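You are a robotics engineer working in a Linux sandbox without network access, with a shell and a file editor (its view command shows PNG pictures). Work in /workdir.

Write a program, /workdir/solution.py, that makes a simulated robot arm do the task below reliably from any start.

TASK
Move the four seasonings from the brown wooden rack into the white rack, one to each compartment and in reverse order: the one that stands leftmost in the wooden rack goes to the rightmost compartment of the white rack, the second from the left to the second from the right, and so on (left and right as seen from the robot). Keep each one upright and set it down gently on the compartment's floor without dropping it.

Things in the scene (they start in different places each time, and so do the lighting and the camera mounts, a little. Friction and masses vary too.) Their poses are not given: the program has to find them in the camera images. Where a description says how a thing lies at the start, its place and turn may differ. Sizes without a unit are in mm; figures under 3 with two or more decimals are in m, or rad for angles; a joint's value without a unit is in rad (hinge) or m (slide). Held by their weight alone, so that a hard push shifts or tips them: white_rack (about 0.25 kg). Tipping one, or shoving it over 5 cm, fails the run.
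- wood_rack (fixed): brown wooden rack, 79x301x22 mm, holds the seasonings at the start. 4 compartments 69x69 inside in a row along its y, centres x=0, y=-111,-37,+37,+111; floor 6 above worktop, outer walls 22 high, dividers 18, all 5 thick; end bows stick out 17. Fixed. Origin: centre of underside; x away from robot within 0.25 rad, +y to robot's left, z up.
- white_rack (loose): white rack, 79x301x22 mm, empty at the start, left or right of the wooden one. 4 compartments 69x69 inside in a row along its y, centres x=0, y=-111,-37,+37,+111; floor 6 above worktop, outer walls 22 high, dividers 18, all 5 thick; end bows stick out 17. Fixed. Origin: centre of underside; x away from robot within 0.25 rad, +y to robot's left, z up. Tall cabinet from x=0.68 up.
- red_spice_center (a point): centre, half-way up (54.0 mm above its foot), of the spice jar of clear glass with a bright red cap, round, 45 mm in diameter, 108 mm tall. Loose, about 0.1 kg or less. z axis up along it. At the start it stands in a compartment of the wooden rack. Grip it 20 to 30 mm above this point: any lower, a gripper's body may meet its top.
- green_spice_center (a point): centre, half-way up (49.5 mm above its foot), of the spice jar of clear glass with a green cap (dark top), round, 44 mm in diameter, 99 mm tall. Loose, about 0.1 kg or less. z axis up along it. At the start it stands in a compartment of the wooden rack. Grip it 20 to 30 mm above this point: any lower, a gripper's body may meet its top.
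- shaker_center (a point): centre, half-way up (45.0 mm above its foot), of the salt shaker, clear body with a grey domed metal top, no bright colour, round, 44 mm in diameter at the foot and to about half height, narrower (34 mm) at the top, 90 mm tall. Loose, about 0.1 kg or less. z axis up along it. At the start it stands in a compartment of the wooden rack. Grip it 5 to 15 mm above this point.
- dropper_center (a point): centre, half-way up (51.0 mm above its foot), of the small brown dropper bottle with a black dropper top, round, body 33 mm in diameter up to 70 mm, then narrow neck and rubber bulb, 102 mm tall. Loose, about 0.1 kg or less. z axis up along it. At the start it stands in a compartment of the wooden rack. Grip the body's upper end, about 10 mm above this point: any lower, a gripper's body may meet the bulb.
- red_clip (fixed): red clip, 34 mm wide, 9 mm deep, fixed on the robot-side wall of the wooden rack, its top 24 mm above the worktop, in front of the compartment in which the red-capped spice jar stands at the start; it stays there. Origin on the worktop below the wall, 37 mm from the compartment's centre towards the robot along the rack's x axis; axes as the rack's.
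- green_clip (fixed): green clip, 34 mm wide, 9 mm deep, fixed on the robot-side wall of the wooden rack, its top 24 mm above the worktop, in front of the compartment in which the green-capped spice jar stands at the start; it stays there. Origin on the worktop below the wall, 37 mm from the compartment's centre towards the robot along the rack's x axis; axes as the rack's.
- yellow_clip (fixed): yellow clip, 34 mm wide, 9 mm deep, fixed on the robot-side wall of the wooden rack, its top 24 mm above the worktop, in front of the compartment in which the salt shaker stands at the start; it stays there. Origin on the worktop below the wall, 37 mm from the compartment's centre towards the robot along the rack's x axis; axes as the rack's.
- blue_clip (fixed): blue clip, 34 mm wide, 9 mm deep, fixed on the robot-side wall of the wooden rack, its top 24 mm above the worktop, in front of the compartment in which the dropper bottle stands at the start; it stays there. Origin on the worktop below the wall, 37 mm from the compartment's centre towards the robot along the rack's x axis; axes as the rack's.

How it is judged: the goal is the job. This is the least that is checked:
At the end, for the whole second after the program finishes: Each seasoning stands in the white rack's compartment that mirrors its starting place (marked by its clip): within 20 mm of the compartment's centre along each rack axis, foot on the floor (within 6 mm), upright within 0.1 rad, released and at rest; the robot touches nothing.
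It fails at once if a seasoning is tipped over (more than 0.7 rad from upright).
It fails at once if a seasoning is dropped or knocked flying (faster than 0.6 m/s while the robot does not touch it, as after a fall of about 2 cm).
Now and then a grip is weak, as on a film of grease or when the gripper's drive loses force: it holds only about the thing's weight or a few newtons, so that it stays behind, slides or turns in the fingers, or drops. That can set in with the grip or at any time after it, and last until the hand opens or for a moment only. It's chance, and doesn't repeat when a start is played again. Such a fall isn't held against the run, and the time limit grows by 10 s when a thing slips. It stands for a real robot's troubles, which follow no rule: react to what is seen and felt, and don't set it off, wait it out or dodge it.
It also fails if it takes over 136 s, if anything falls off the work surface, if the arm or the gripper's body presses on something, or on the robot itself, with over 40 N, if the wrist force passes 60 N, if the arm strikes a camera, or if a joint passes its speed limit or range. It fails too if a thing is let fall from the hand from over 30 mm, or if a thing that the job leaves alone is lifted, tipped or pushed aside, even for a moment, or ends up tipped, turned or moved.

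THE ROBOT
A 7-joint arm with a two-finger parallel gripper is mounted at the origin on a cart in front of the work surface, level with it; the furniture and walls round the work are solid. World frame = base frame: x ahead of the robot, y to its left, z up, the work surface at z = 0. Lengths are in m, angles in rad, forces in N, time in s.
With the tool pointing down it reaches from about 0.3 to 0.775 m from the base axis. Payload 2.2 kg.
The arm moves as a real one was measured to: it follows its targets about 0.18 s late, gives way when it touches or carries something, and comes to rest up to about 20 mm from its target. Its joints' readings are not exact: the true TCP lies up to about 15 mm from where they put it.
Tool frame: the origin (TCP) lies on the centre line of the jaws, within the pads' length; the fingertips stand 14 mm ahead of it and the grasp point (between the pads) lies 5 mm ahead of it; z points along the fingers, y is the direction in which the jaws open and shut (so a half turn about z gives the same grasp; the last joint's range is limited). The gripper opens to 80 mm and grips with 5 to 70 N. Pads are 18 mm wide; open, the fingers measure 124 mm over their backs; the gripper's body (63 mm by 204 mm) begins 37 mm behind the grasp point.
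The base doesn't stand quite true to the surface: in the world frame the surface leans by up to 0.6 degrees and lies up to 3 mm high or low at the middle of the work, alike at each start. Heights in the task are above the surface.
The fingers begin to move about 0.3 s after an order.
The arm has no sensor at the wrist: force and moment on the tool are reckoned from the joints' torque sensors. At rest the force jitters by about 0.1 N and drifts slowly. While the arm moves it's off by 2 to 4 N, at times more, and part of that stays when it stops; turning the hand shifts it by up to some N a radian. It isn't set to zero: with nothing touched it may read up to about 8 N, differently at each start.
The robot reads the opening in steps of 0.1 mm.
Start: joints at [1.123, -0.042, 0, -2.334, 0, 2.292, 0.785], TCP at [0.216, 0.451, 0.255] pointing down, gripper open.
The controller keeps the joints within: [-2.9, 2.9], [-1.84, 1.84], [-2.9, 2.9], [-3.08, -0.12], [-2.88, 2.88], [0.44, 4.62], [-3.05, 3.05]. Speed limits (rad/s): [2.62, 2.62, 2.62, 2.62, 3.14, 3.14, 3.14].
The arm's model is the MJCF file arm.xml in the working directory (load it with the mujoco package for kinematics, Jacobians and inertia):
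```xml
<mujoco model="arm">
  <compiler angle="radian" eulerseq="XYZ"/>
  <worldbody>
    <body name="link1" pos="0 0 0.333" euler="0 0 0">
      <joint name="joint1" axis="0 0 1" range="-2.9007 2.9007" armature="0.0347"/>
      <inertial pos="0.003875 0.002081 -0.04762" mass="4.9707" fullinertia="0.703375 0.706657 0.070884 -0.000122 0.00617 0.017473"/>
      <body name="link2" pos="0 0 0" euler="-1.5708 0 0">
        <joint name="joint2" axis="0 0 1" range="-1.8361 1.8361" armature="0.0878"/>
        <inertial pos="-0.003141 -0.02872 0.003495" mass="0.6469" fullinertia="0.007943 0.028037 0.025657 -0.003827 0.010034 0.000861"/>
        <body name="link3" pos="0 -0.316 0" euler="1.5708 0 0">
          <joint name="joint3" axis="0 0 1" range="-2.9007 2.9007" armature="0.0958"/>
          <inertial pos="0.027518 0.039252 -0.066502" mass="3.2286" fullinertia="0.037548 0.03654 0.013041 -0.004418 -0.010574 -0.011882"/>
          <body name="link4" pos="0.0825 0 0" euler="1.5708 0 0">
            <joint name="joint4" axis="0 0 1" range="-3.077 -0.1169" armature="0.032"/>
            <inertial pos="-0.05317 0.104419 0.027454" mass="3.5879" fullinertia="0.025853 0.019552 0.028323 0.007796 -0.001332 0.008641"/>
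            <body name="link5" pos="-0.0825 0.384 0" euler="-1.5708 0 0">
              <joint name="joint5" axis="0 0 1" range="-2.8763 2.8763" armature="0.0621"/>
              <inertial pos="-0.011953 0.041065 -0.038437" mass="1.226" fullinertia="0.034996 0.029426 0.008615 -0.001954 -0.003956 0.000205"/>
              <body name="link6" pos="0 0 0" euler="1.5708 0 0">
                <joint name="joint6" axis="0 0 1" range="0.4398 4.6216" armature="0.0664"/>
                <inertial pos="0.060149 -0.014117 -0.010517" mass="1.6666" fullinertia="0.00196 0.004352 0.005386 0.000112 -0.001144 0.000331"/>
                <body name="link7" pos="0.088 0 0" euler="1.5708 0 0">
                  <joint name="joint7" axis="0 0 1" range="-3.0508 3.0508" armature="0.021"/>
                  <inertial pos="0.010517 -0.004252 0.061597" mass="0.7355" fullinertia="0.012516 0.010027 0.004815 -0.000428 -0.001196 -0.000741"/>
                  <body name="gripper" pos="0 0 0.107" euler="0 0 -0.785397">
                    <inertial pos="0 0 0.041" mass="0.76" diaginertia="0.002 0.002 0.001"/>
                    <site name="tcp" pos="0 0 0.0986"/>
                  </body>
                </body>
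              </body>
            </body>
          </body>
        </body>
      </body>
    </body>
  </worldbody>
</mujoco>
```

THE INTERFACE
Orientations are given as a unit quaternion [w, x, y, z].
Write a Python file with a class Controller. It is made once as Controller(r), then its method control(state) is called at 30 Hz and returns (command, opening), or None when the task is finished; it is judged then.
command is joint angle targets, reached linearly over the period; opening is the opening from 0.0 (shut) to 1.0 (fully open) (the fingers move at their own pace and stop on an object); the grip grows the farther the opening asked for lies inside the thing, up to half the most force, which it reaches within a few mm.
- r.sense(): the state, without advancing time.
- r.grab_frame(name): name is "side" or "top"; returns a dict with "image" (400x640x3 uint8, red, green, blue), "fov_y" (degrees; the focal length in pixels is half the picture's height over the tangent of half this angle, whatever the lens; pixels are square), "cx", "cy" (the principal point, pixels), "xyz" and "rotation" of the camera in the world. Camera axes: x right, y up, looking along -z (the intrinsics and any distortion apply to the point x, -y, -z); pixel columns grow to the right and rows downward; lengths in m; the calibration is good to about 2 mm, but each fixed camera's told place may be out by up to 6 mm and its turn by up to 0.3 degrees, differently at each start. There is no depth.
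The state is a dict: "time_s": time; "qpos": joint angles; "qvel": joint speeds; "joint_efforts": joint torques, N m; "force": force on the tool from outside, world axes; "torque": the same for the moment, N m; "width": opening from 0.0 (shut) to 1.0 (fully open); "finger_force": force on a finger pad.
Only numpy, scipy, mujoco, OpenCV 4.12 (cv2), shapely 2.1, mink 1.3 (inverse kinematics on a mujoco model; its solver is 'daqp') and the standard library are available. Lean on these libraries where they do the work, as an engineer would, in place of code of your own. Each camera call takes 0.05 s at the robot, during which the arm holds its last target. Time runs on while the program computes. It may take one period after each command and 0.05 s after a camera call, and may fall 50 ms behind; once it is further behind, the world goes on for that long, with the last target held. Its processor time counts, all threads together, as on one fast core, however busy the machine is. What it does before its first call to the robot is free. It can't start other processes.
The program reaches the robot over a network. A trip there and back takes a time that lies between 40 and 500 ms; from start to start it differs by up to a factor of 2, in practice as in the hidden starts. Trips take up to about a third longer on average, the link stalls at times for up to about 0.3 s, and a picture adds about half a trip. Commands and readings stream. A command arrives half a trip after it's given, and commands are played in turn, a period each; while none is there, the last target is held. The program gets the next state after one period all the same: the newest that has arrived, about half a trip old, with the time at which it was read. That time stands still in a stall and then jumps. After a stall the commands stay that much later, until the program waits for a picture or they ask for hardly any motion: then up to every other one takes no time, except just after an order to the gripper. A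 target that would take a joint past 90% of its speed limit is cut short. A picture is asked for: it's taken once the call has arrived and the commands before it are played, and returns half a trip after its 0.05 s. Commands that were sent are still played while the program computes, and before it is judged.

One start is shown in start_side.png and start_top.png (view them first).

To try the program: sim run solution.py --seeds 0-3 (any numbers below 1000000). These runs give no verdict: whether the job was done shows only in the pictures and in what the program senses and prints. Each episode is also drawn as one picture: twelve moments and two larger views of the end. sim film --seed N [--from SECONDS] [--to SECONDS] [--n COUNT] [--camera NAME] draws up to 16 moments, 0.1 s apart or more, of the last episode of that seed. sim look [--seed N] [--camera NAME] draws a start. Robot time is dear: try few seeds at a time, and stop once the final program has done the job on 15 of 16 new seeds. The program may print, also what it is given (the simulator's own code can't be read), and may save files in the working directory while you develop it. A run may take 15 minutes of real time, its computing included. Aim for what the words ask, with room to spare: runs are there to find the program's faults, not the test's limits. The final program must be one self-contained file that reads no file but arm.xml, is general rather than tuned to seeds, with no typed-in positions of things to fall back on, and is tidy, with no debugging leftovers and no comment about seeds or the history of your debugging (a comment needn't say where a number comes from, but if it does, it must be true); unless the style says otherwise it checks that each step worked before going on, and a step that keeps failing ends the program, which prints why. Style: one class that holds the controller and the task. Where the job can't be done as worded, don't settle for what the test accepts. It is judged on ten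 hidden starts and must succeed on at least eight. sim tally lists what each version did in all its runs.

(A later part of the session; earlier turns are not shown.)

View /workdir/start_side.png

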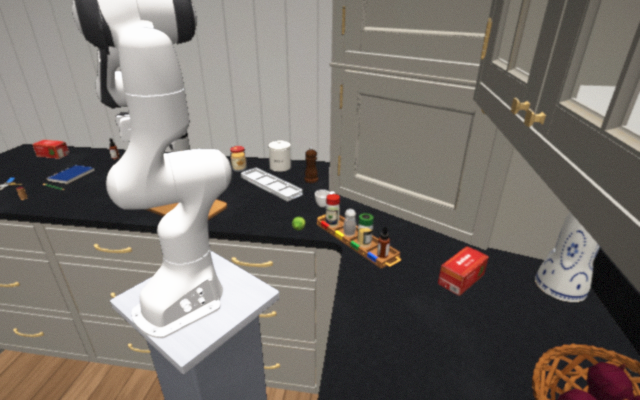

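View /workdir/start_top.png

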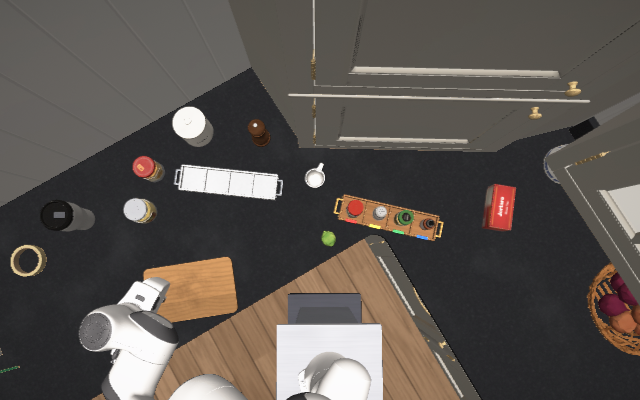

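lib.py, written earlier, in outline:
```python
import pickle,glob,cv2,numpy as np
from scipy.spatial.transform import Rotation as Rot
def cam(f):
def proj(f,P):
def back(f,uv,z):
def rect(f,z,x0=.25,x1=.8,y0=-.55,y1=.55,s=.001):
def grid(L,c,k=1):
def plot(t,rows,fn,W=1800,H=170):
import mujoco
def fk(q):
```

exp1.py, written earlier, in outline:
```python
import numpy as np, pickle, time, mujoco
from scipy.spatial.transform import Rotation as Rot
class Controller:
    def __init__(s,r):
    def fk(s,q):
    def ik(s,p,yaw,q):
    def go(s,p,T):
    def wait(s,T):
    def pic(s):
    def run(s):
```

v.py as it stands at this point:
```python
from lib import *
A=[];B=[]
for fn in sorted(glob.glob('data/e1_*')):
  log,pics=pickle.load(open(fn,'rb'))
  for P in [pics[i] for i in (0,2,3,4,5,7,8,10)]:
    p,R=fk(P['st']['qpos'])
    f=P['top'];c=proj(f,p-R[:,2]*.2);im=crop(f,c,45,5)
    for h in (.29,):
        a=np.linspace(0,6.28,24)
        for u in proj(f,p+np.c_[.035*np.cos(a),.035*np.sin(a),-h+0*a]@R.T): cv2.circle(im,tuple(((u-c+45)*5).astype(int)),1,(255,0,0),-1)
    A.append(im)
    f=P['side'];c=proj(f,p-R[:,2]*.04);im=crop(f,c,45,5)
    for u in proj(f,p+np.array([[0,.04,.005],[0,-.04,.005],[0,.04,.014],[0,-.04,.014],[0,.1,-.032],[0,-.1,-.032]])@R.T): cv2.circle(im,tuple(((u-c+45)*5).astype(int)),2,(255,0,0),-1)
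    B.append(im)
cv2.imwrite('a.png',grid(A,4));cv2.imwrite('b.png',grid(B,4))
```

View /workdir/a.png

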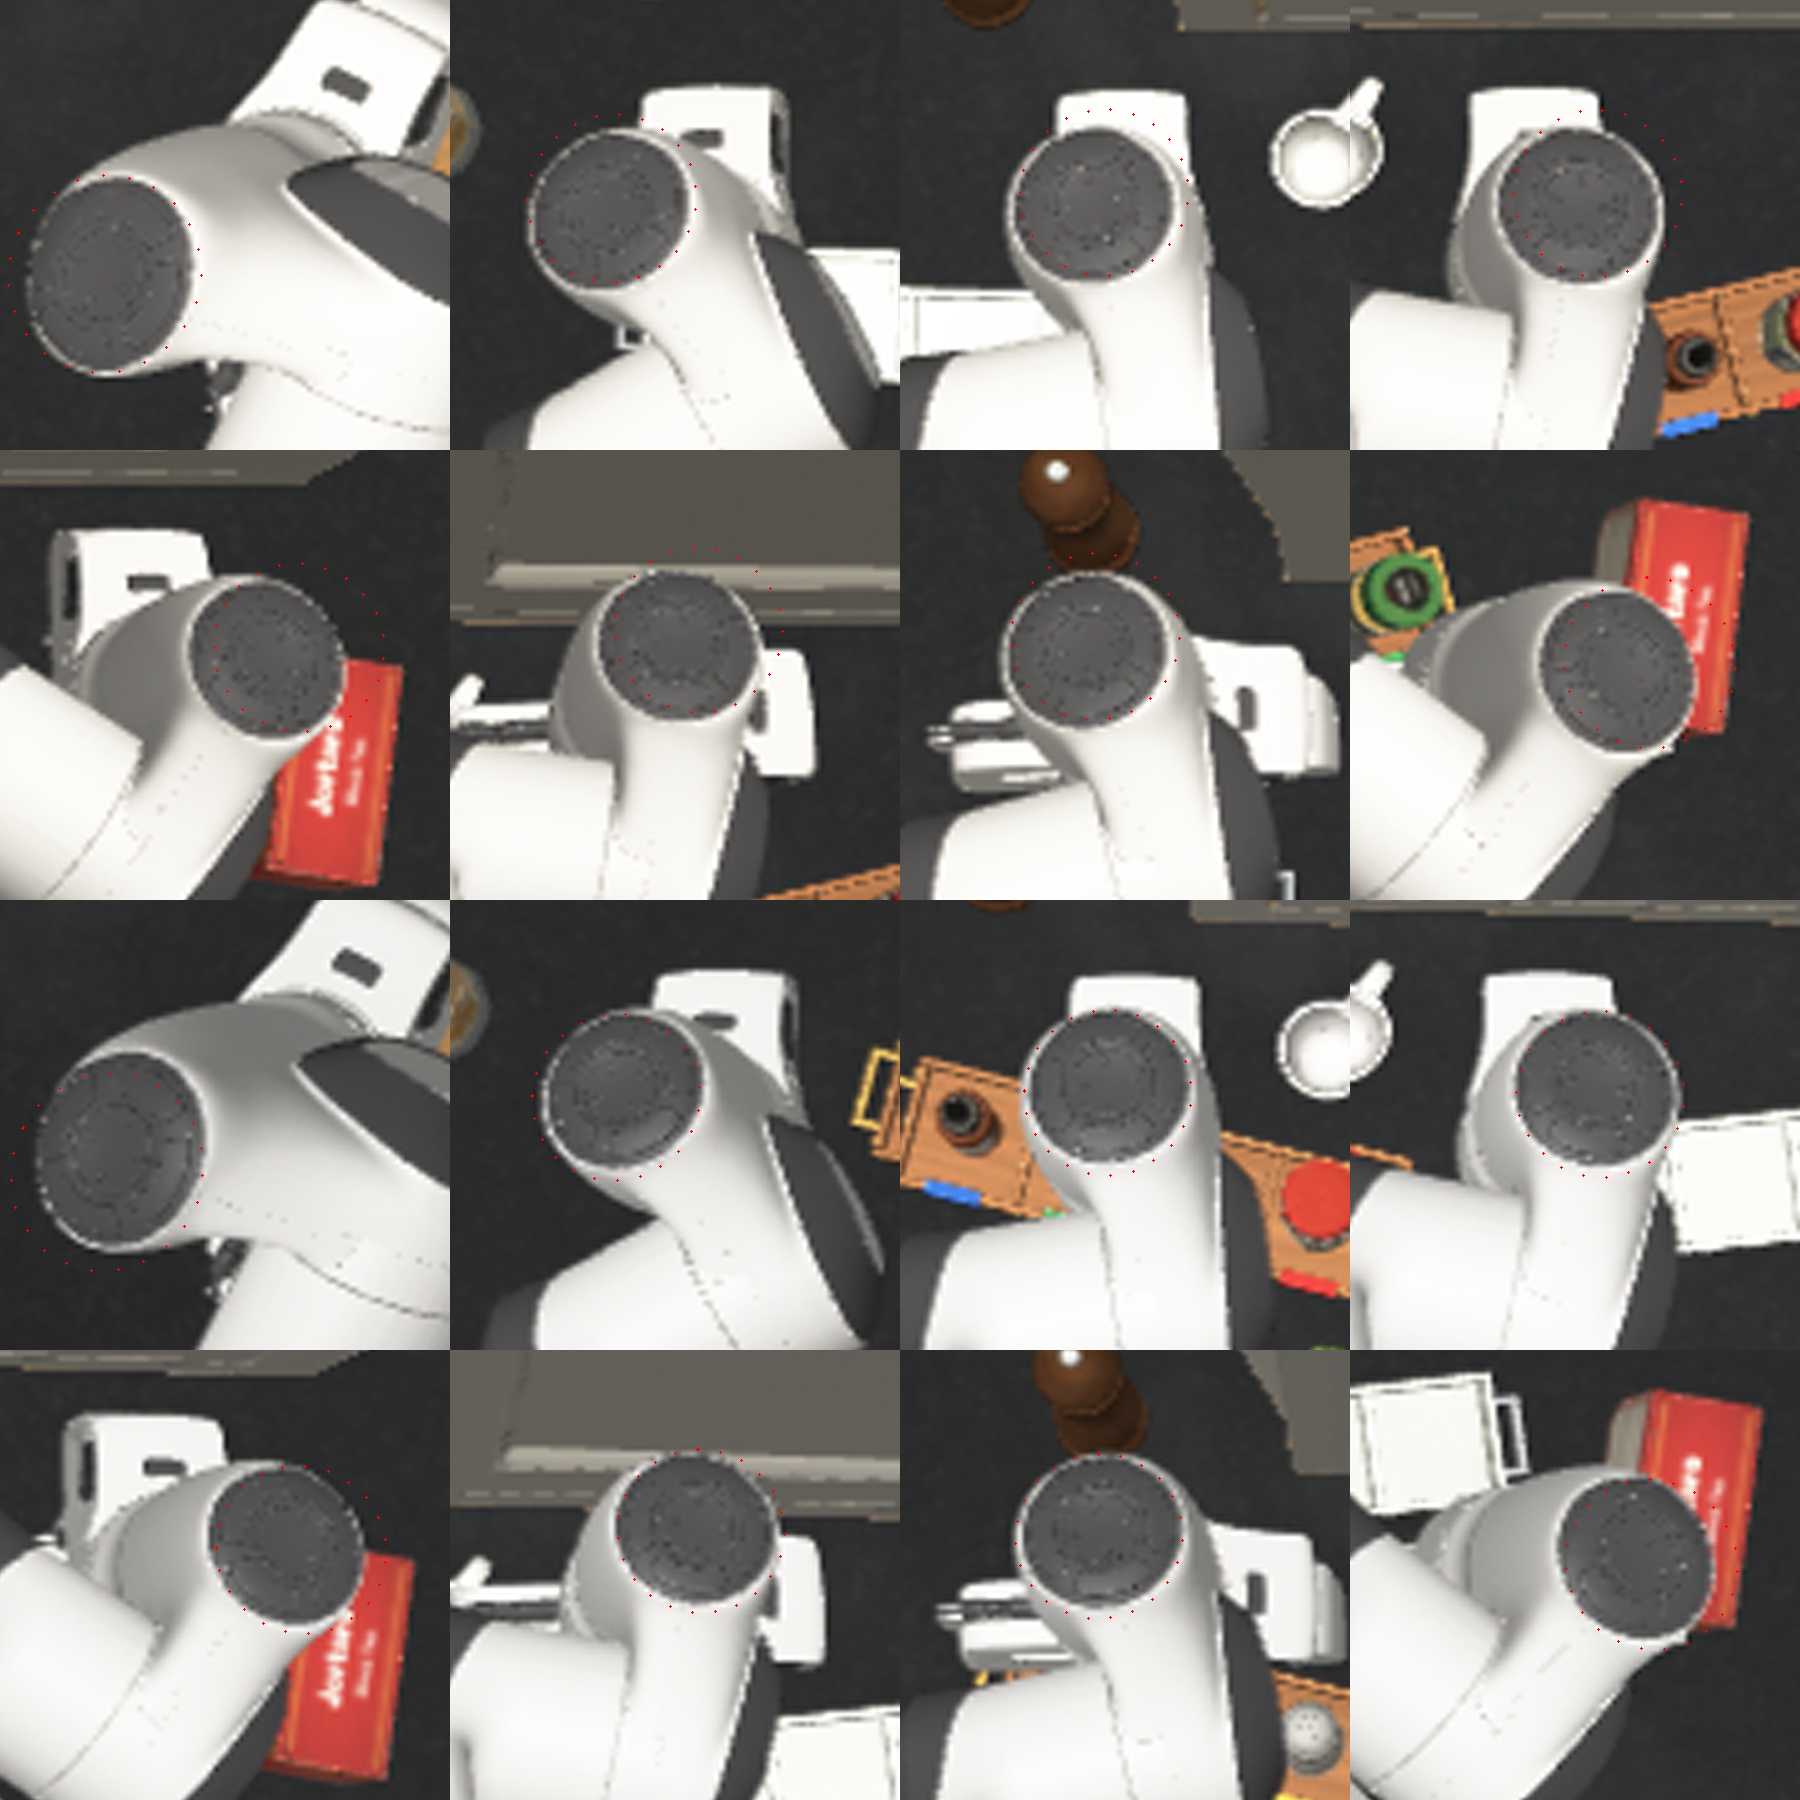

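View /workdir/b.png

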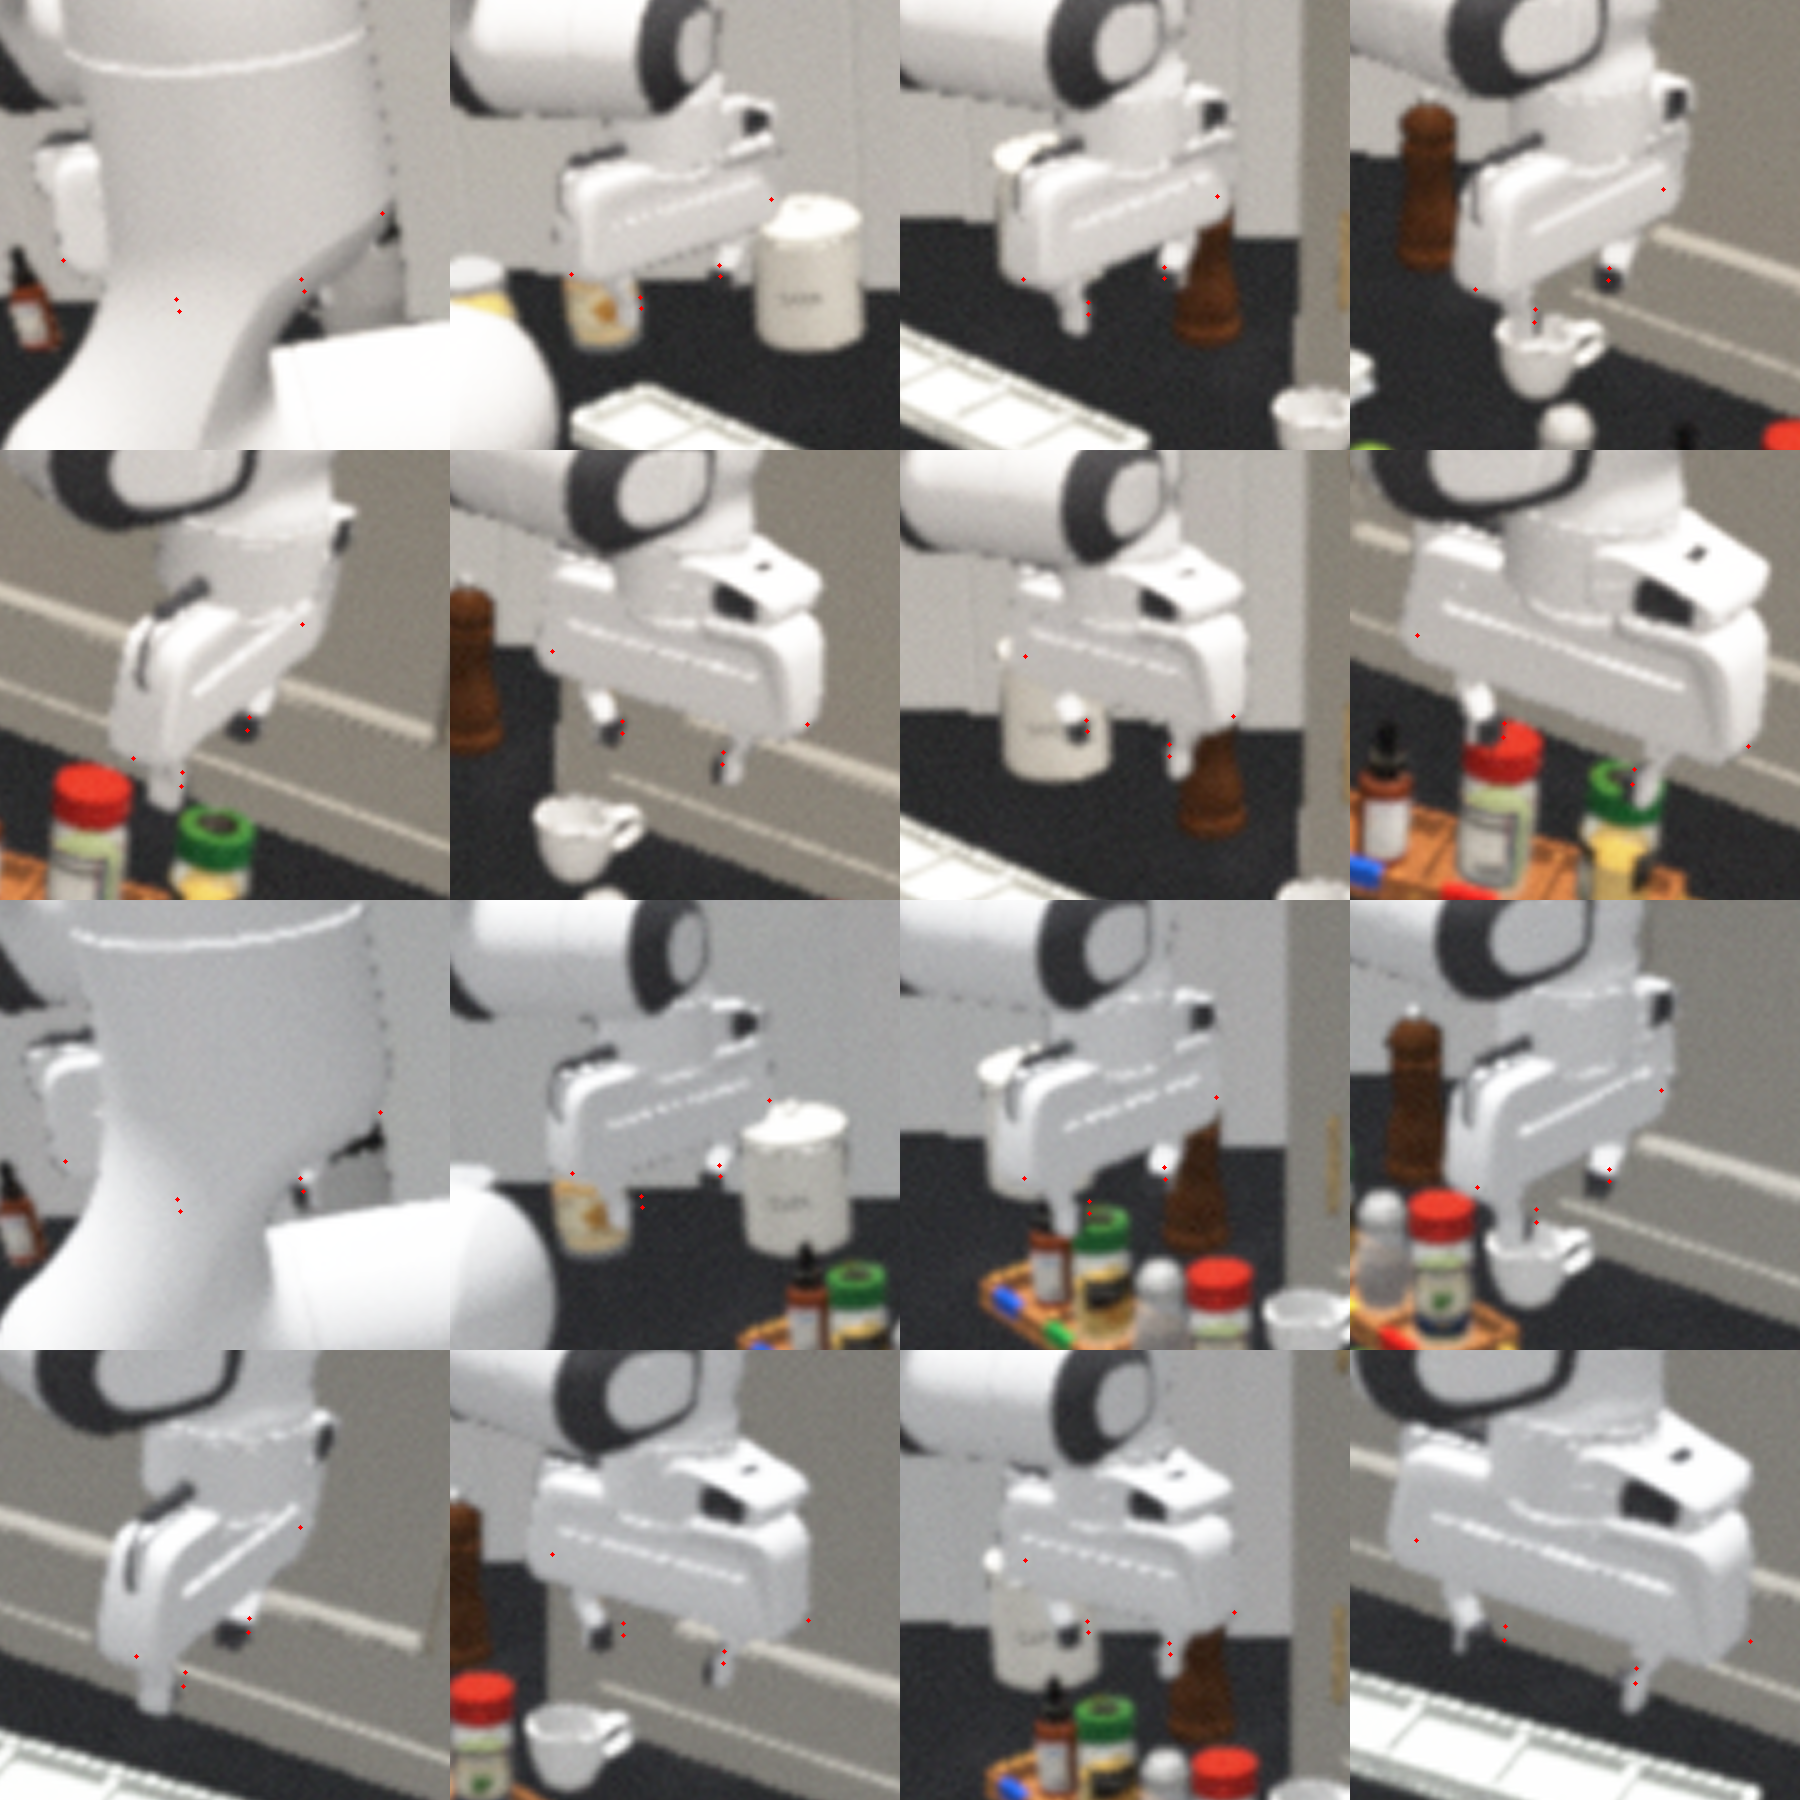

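```bash
cd /workdir; cat > ana.py <<'E'
from lib import *
import exp1
c=exp1.Controller(None)
d=pickle.load(open(sorted(glob.glob('data/cap_*'))[0],'rb')); F={n:d[n][0] for n in('top','side')}
q0=d['st']['qpos']
def ik(p,y):
    q=np.array([np.arctan2(p[1],p[0]),.3,0,-2.2,0,2.5,.785+np.arctan2(p[1],p[0])-y])
    for _ in range(3): q=c.ik(np.array(p),y,q)
    return q
def pr(n,x,P):
    o=7 if n=='top' else 13
    f=dict(F[n]);f['xyz']=f['xyz']+x[o:o+3];f['rotation']=(Rot.from_rotvec(x[o+3:o+6])*Rot.from_quat(f['rotation'],scalar_first=True)).as_quat(scalar_first=True)
    return proj(f,P).ravel()
def pt(q,x,l): p,R=fk(q+x[:7]);return p+R@l
W=np.array([[.52,.3,.02],[.52,.15,.02],[.52,-.15,.02],[.52,-.35,.02]])
def Wp(x): return W+np.c_[x[20:28].reshape(4,2),np.full(4,x[19])]
poses=[q0,ik((.52,.32,.16),.3),ik((.52,.1,.16),0),ik((.52,-.3,.16),2.6),ik((.45,-.3,.16),.5)]
def obs(x,S):
    o=[pr('top',x,Wp(x))]
    for i,q in enumerate(poses):
        o.append(pr('top',x,pt(q,x,[0,0,-.285])))
        if 's' in S and i<4:o.append(pr('top',x,pt(q,x,[0,.06,-.14])))
        if 'o' in S and i: o.append(pr('side',x,pt(q,x,[0,0,-.2]))/1.5)
        if 'b' in S and i in(1,2,4): o.append(pr('side',x,pt(q,x,[-.02,.06,-.12]))/1.5)
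    if 'w' in S:o.append(pr('side',x,Wp(x)[2:])/1.5)
    if 'W' in S:o.append(pr('side',x,Wp(x))/1.5)
    if 't' in S:o.append([(pt(Q[2],x,[0,0,0])[2]-x[19])*250])
    return np.concatenate(o)
Q=[ik(w+[0,0,.06],1.57) for w in W]
def out(x): return np.concatenate([pt(q,x,[0,0,0])-w for q,w in zip(Q,Wp(x))])
def jac(f): return np.array([(f(e*1e-6)-f(e*0))/1e-6 for e in np.eye(28)]).T
for sq in (.004,.008):
  sig=np.r_[[sq]*7,[.003]*3,[.0025]*3,[.003]*3,[.0025]*3,.002,[1]*8]
  G=jac(out)
  for S in ['','s','st','so','sob','sobw','sobW','obW','ot']:
    H=jac(lambda x:obs(x,S))/.25; C=np.linalg.inv(H.T@H+np.diag(sig**-2))
    print(sq,S.ljust(5),(np.sqrt(np.diag(G@C@G.T))*1e3).round(1))
E
python ana.py
```

```text
0.004       [1.8 1.4 2.8 1.9 1.2 2.7 1.9 1.3 2.7 1.7 1.5 2.9]
0.004 s     [1.1 1.1 2.5 1.1 1.  2.4 1.1 1.  2.4 1.1 1.2 2.5]
0.004 st    [1.  1.  1.  1.1 1.  0.9 1.1 1.  0.9 1.1 1.2 1. ]
0.004 so    [1.  1.1 2.4 1.1 1.  2.4 1.1 1.  2.4 1.1 1.2 2.5]
0.004 sob   [1.  1.1 2.4 1.  1.  2.3 1.  1.  2.3 1.1 1.2 2.5]
0.004 sobw  [1.  1.  1.3 1.  1.  1.2 1.  0.9 1.2 1.  1.  1.3]
0.004 sobW  [1.  1.  1.1 1.  0.9 1.1 1.  0.9 1.1 1.  1.  1.1]
0.004 obW   [1.4 1.3 1.1 1.5 1.1 1.1 1.4 1.  1.1 1.4 1.2 1.2]
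0.004 ot    [1.7 1.4 1.  1.8 1.2 0.9 1.7 1.2 0.9 1.6 1.5 1. ]
0.008       [2.7 2.  3.3 2.8 1.7 3.1 2.8 1.7 3.1 2.5 2.1 3.4]
0.008 s     [1.1 1.1 2.8 1.1 1.  2.6 1.1 1.1 2.6 1.1 1.3 2.8]
0.008 st    [1.1 1.1 1.  1.1 1.  0.9 1.1 1.1 0.9 1.1 1.2 1. ]
0.008 so    [1.1 1.1 2.6 1.1 1.  2.5 1.1 1.1 2.5 1.1 1.3 2.7]
0.008 sob   [1.1 1.1 2.6 1.1 1.  2.5 1.1 1.1 2.5 1.1 1.3 2.7]
0.008 sobw  [1.1 1.1 1.3 1.1 1.  1.3 1.  0.9 1.3 1.  1.  1.3]
0.008 sobW  [1.  1.  1.1 1.  0.9 1.1 1.  0.9 1.1 1.  1.  1.2]
0.008 obW   [1.7 1.7 1.2 1.8 1.4 1.1 1.9 1.2 1.1 1.9 1.4 1.2]
0.008 ot    [2.4 1.9 1.  2.5 1.6 0.9 2.4 1.7 0.9 2.3 2.1 1. ]
```

```bash
cd /workdir; cat > v.py <<'E'
from lib import *
L=[]
C=[(.482,-.225),(.537,.116),(.47,-.2),(.613,.205),(.553,-.265),(.569,.189),(.566,.188),(.488,-.118),(.476,.201),(.539,-.257),(.586,.153),(.551,.249),(.503,-.142),(.572,-.229)]
for fn,(x,y) in zip(sorted(glob.glob('data/cap_*')),C):
    f=pickle.load(open(fn,'rb'))['top'][0]
    L.append(rect(f,.022,x-.085,x+.085,y-.2,y+.2,.00065)[:260,:610])
cv2.imwrite('a.png',grid(L,3))
f=pickle.load(open(sorted(glob.glob('data/cap_*'))[4],'rb'))['top'][0]
cv2.imwrite('b.png',grid([f['image'][165:215,350:470]],1,1).repeat(14,0).repeat(14,1))
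for r in (183,185,197): print(r,[tuple(map(int,v)) for v in f['image'][r,362:462:2]])
E
python v.py
```

View /workdir/a.png

View /workdir/b.png

```text
183 [(192, 133, 84), (192, 133, 85), (126, 103, 81), (99, 32, 28), (214, 72, 56), (216, 70, 55), (215, 72, 57), (215, 69, 54), (215, 68, 54), (214, 71, 55), (215, 69, 54), (160, 110, 70), (193, 132, 84), (207, 141, 89), (204, 141, 89), (198, 139, 88), (139, 111, 83), (69, 81, 46), (87, 141, 76), (46, 62, 42), (60, 56, 52), (72, 68, 62), (147, 141, 129), (52, 65, 48), (88, 141, 75), (199, 138, 88), (199, 136, 87), (197, 136, 86), (197, 135, 86), (196, 134, 86), (191, 132, 84), (190, 130, 83), (191, 132, 84), (191, 133, 85), (191, 132, 84), (127, 93, 58), (214, 157, 99), (187, 129, 83), (186, 130, 82), (186, 129, 82), (186, 128, 82), (185, 128, 81), (183, 126, 81), (181, 125, 80), (179, 123, 79), (151, 104, 67), (145, 100, 64), (91, 62, 38), (147, 106, 73), (46, 45, 48)]
185 [(218, 171, 114), (186, 130, 84), (88, 81, 67), (120, 96, 72), (215, 63, 52), (216, 68, 53), (214, 69, 53), (216, 68, 54), (215, 71, 56), (216, 72, 56), (212, 75, 59), (167, 119, 75), (188, 129, 81), (200, 138, 87), (202, 139, 88), (166, 125, 91), (118, 99, 60), (37, 54, 33), (87, 139, 75), (72, 105, 58), (47, 43, 39), (101, 95, 87), (57, 54, 50), (67, 81, 58), (88, 140, 75), (199, 137, 88), (195, 135, 85), (193, 134, 85), (189, 129, 83), (124, 76, 45), (135, 84, 65), (95, 81, 72), (93, 66, 50), (179, 124, 78), (180, 124, 78), (93, 63, 41), (182, 126, 80), (181, 125, 79), (181, 126, 80), (182, 125, 80), (184, 126, 80), (184, 127, 81), (185, 128, 82), (185, 127, 82), (189, 133, 88), (193, 136, 93), (186, 128, 82), (105, 72, 45), (145, 104, 71), (48, 48, 47)]
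197 [(222, 161, 103), (193, 133, 85), (191, 129, 82), (254, 104, 95), (254, 103, 94), (254, 101, 92), (254, 100, 92), (254, 103, 95), (246, 119, 98), (194, 134, 85), (188, 130, 83), (160, 110, 70), (190, 131, 83), (190, 131, 83), (187, 129, 82), (186, 139, 87), (184, 132, 83), (185, 129, 82), (181, 126, 80), (182, 125, 79), (179, 125, 79), (178, 122, 78), (169, 116, 75), (161, 112, 71), (193, 132, 85), (197, 136, 87), (200, 137, 87), (201, 138, 89), (168, 113, 73), (152, 100, 68), (204, 140, 90), (204, 140, 89), (202, 138, 88), (201, 137, 88), (187, 127, 81), (211, 149, 94), (198, 136, 87), (198, 136, 86), (193, 134, 86), (128, 103, 79), (79, 76, 72), (95, 88, 83), (115, 109, 100), (94, 88, 83), (102, 97, 93), (158, 134, 115), (175, 121, 77), (130, 89, 57), (44, 45, 47), (108, 89, 58)]
```

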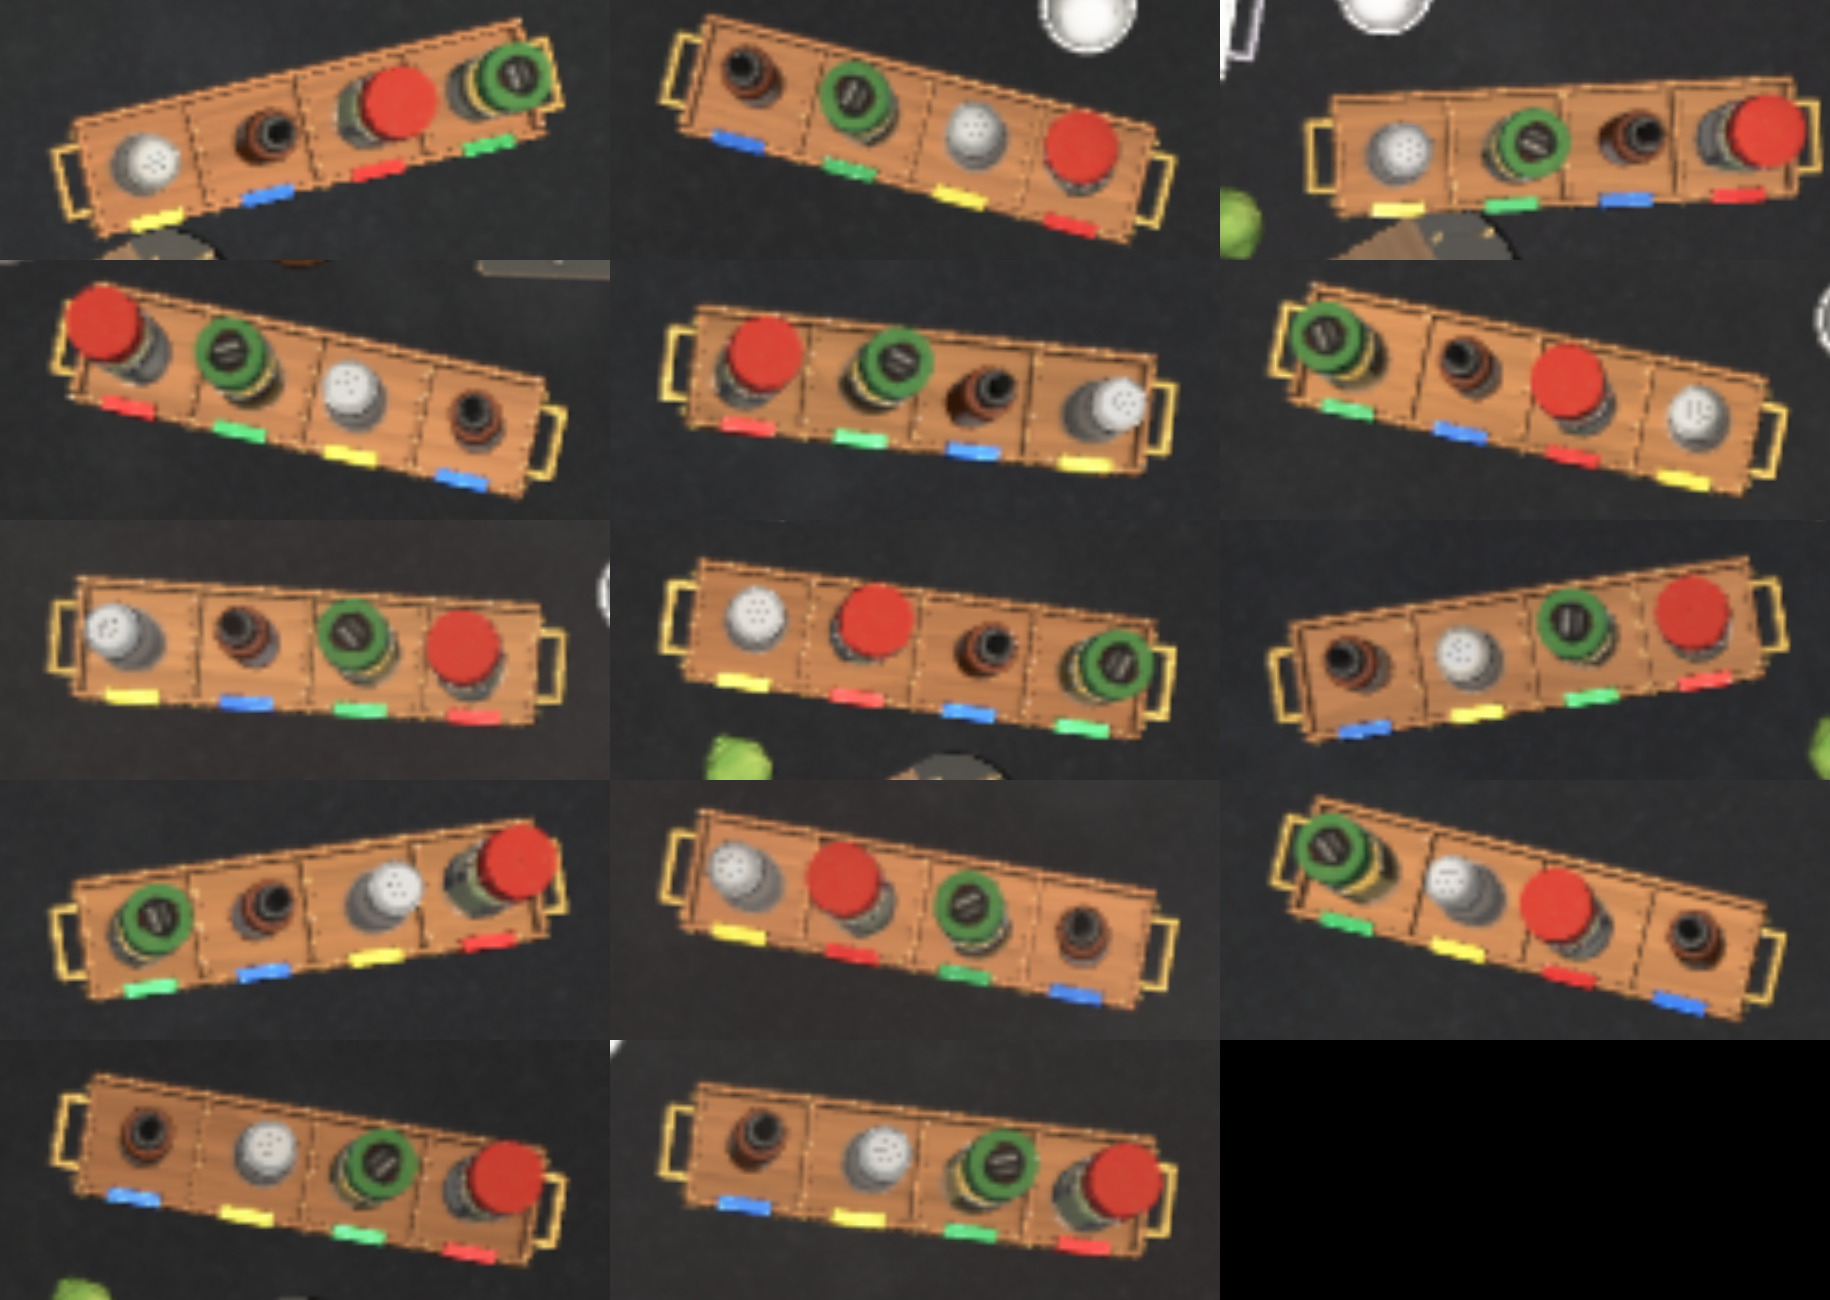

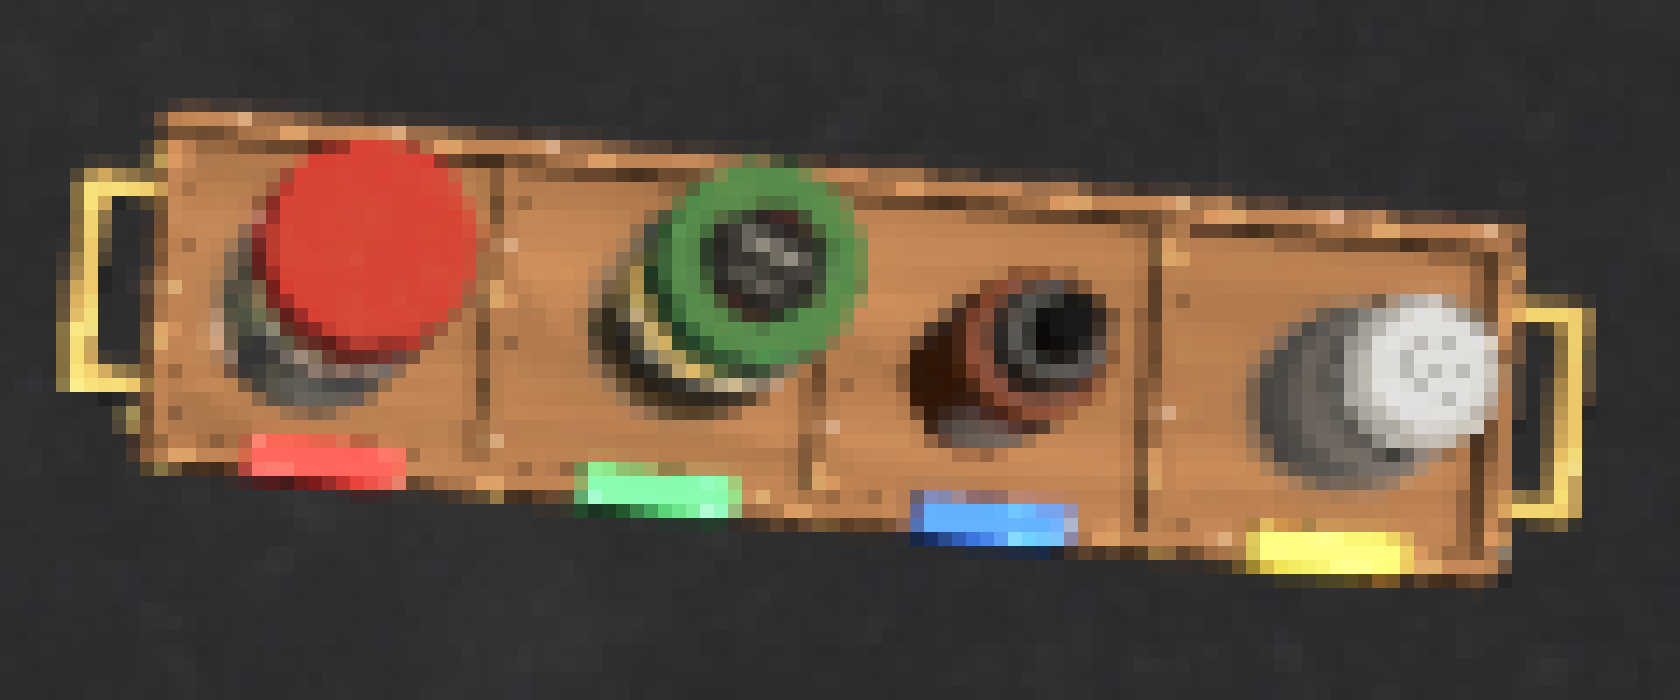

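```bash
cd /workdir; cat > exp2.py <<'E'
import numpy as np, pickle, time, mujoco, mink
from scipy.spatial.transform import Rotation as Rot
KQ=np.array([40,30,50,25,35,25,10.]);KX=np.repeat([400,15.],3);DQ=np.array([4,6,5,5,3,2,1.]);DX=np.repeat([37,2.],3)
FR=np.array([.75,1.1,.7,1.05,.5,.56,.5]);BI=np.array([-.6,-1.7,-.2,1.2,0,0,0])
class Controller:
    def __init__(s,r):
        s.r=r; s.m=mujoco.MjModel.from_xml_path('arm.xml'); s.d=mujoco.MjData(s.m); s.g=None; s.log=[]; s.pics=[]; s.op=1.
        s.s=np.zeros(7); s.trim=np.zeros(7)
    def fk(s,q):
        s.d.qpos[:]=q; mujoco.mj_forward(s.m,s.d)
        return s.d.site_xpos[0].copy(), s.d.site_xmat[0].reshape(3,3).copy()
    def ik(s,p,yaw,q):
        R=Rot.from_euler('z',yaw).as_matrix()@np.diag([1,-1,-1.]); q=q.copy(); J=np.zeros((6,7))
        for _ in range(3):
            a,B=s.fk(q); mujoco.mj_jacSite(s.m,s.d,J[:3],J[3:],0)
            e=np.r_[p-a,Rot.from_matrix(R@B.T).as_rotvec()]
            i=[0,1,3,4,5,6]; q[i]+=np.linalg.solve(J[:,i],e)
        return q
    def KD(s,q):
        s.fk(q);J=np.zeros((6,7));mujoco.mj_jacBody(s.m,s.d,J[:3],J[3:],s.m.body('gripper').id)
        return np.diag(KQ)+J.T*KX@J,np.diag(DQ)+J.T*DX@J
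    def put(s,q,v=np.zeros(7),a=np.zeros(7)):
        s.s=np.clip(s.s+(q-s.q)/.0005,-1,1); s.q=q
        K,D=s.KD(q);Ma=np.zeros(7);mujoco.mj_mulM(s.m,s.d,Ma,a)
        s.c=q+np.linalg.solve(K,D@v+Ma+FR*s.s+BI+s.trim)
    def go(s,p,T):
        p=np.array(p); a=s.p.copy(); n=int(T*30); Q=[s.q]
        for k in range(1,n+1):
            u=k/n; u=u**3*(10-15*u+6*u*u); s.p=a+(p-a)*u; Q.append(s.ik(s.p[:3],s.p[3],Q[-1]))
        Q=np.array(Q+[Q[-1]]*2);V=np.gradient(Q,axis=0)*30;A=np.gradient(V,axis=0)*30
        for x in list(zip(Q,V,A))[1:]: s.put(*x); yield
    def wait(s,T):
        for _ in range(int(T*30)): yield
    def pic(s):
        s.pics.append(dict(top=s.r.grab_frame('top'),st=s.r.sense(),p=s.p.copy()))
    def rep(s,t): print(t,s.p.round(2),((s.fk(s.st['qpos'])[0]-s.p[:3])*1e3).round(1),((s.st['qpos']-s.q)*1e3).round(1))
    def run(s):
        s.q=s.st['qpos'].copy(); p,R=s.fk(s.q); s.p=np.r_[p,np.arctan2(R[1,0],R[0,0])]
        s.pic(); rng=np.random.default_rng(time.time_ns()%1000)
        for p,T in [((.5,.3,.17,.45),1.8),((.52,.12,.16,1.0),1.3),((.5,-.3,.17,2.45),2.2),((.52,-.14,.16,2.0),1.3),((.6,-.2,.16,2.95),1.4),((.58,.2,.16,.2),2.6),((.58,.2,.22,.2),.8),((.58,.2,.16,.2),1.2)]:
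            p=np.array(p)+rng.uniform(-1,1,4)*[.015,.03,0,.1]*(T>1.25) if T>1.25 else np.r_[s.p[:2],p[2],s.p[3]]
            yield from s.go(p,T); yield from s.wait(.5); s.pic(); s.rep('')
    def control(s,st):
        s.st=st
        if s.g is None: s.g=s.run()
        try: next(s.g)
        except StopIteration:
            pickle.dump((s.log,s.pics),open('/workdir/data/e2_%d.pkl'%time.time_ns(),'wb')); return None
        s.log.append((st,s.c.copy(),s.p.copy(),s.fk(st['qpos'])[0],s.q.copy(),s.s.copy()))
        return s.c,s.op
E
time sim run exp2.py --seeds 2-3; cat > v.py <<'E'
from lib import *
log,pics=pickle.load(open(sorted(glob.glob('data/e2_*'))[0],'rb'))
t=np.array([l[0]['time_s'] for l in log]);q=np.array([l[0]['qpos'] for l in log]);c=np.array([l[4] for l in log]);v=np.array([l[0]['qvel'] for l in log]);F=np.array([l[0]['force'] for l in log])
k=np.arange(len(t))/30;n=4
cl=np.vstack([c[:1].repeat(n,0),c[:-n]])
plot(k,[('j%d err'%(j+1),np.c_[q[:,j]-cl[:,j],v[:,j]/abs(v[:,j]).max()*.01]) for j in range(7)]+[('F',F),('xyz err',np.array([fk(a)[0]-fk(b)[0] for a,b in zip(q,cl)]))],'a.png')
E
python v.py
```

View /workdir/a.png

```text
seed 2: ran (19.77 s)
  peaks (forces smoothed over 0.04 s; joint_speed as a share of its limit): {'wrist_N': 0.92, 'joint_speed': 0.71}
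  printed:
     [0.51 0.32 0.17 0.43] [ 0.7  0.1 -0.3] [-0.4  2.3 -0.   2.8  0.  -0.6 -0.3]
     [0.53 0.14 0.16 0.93] [ 0.2 -0.3 -0.1] [-0.7  0.4 -0.   0.6  0.1 -0.5 -1.3]
     [ 0.5  -0.29  0.17  2.5 ] [-0.9  0.5 -0.1] [-0.  -0.9  0.  -0.7  0.1 -4.5 -0.5]
     [ 0.51 -0.14  0.16  1.94] [-1.   0.4 -0. ] [ 0.3 -1.4 -0.  -1.2  0.1 -3.5  1.6]
     [ 0.6  -0.21  0.16  3.02] [-0.7  0.5 -0.8] [ 0.4  1.2 -0.   0.8  0.1 -4.4 -1. ]
     [0.57 0.18 0.16 0.15] [ 0.4  0.3 -0.2] [ 0.2  1.5  0.   1.8  0.1 -0.6  1.2]
     [0.57 0.18 0.22 0.15] [ 0.3  0.2 -0.3] [ 0.2  1.7  0.   1.7  0.  -0.6  1.2]
     [0.57 0.18 0.16 0.15] [-0.1  0.1 -0.5] [ 0.2  0.9 -0.   0.2  0.1 -0.3  1.2]
seed 3: ran (19.7 s)
  peaks (forces smoothed over 0.04 s; joint_speed as a share of its limit): {'wrist_N': 1.02, 'joint_speed': 0.73}
  printed:
     [0.49 0.3  0.17 0.4 ] [ 0.7  0.1 -0.2] [-0.5  1.9 -0.   2.5  0.1 -0.7 -0.3]
     [0.52 0.1  0.16 1.  ] [ 0.1 -0.4  0.1] [-0.8 -0.2 -0.   0.2  0.  -0.7 -1.7]
     [ 0.5  -0.28  0.17  2.54] [-1.   0.5 -0.1] [ 0.  -1.  -0.  -0.7  0.  -4.6 -0.4]
     [ 0.53 -0.13  0.16  1.9 ] [-0.8  0.5 -0.2] [ 0.5 -0.7  0.  -0.9  0.1 -3.1  1.9]
     [ 0.6  -0.2   0.16  2.96] [-0.7  0.5 -0.7] [ 0.4  1.   0.   0.7  0.1 -4.4 -1.2]
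     [0.57 0.22 0.16 0.16] [ 0.4  0.3 -0.4] [ 0.3  2.  -0.   2.2  0.1 -0.6  1.3]
     [0.57 0.22 0.22 0.16] [ 0.3  0.3 -0.5] [ 0.3  2.2  0.   2.1  0.  -0.6  1.3]
     [0.57 0.22 0.16 0.16] [-0.1  0.1 -0.4] [ 0.3  0.9 -0.   0.4  0.1 -0.5  1.3]
seed 2 drawn, picture: /workdir/pics/film_18_2.png
seed 3 drawn, picture: /workdir/pics/film_18_3.png
2 run

real	0m55.442s
user	0m0.058s
sys	0m0.029s
```

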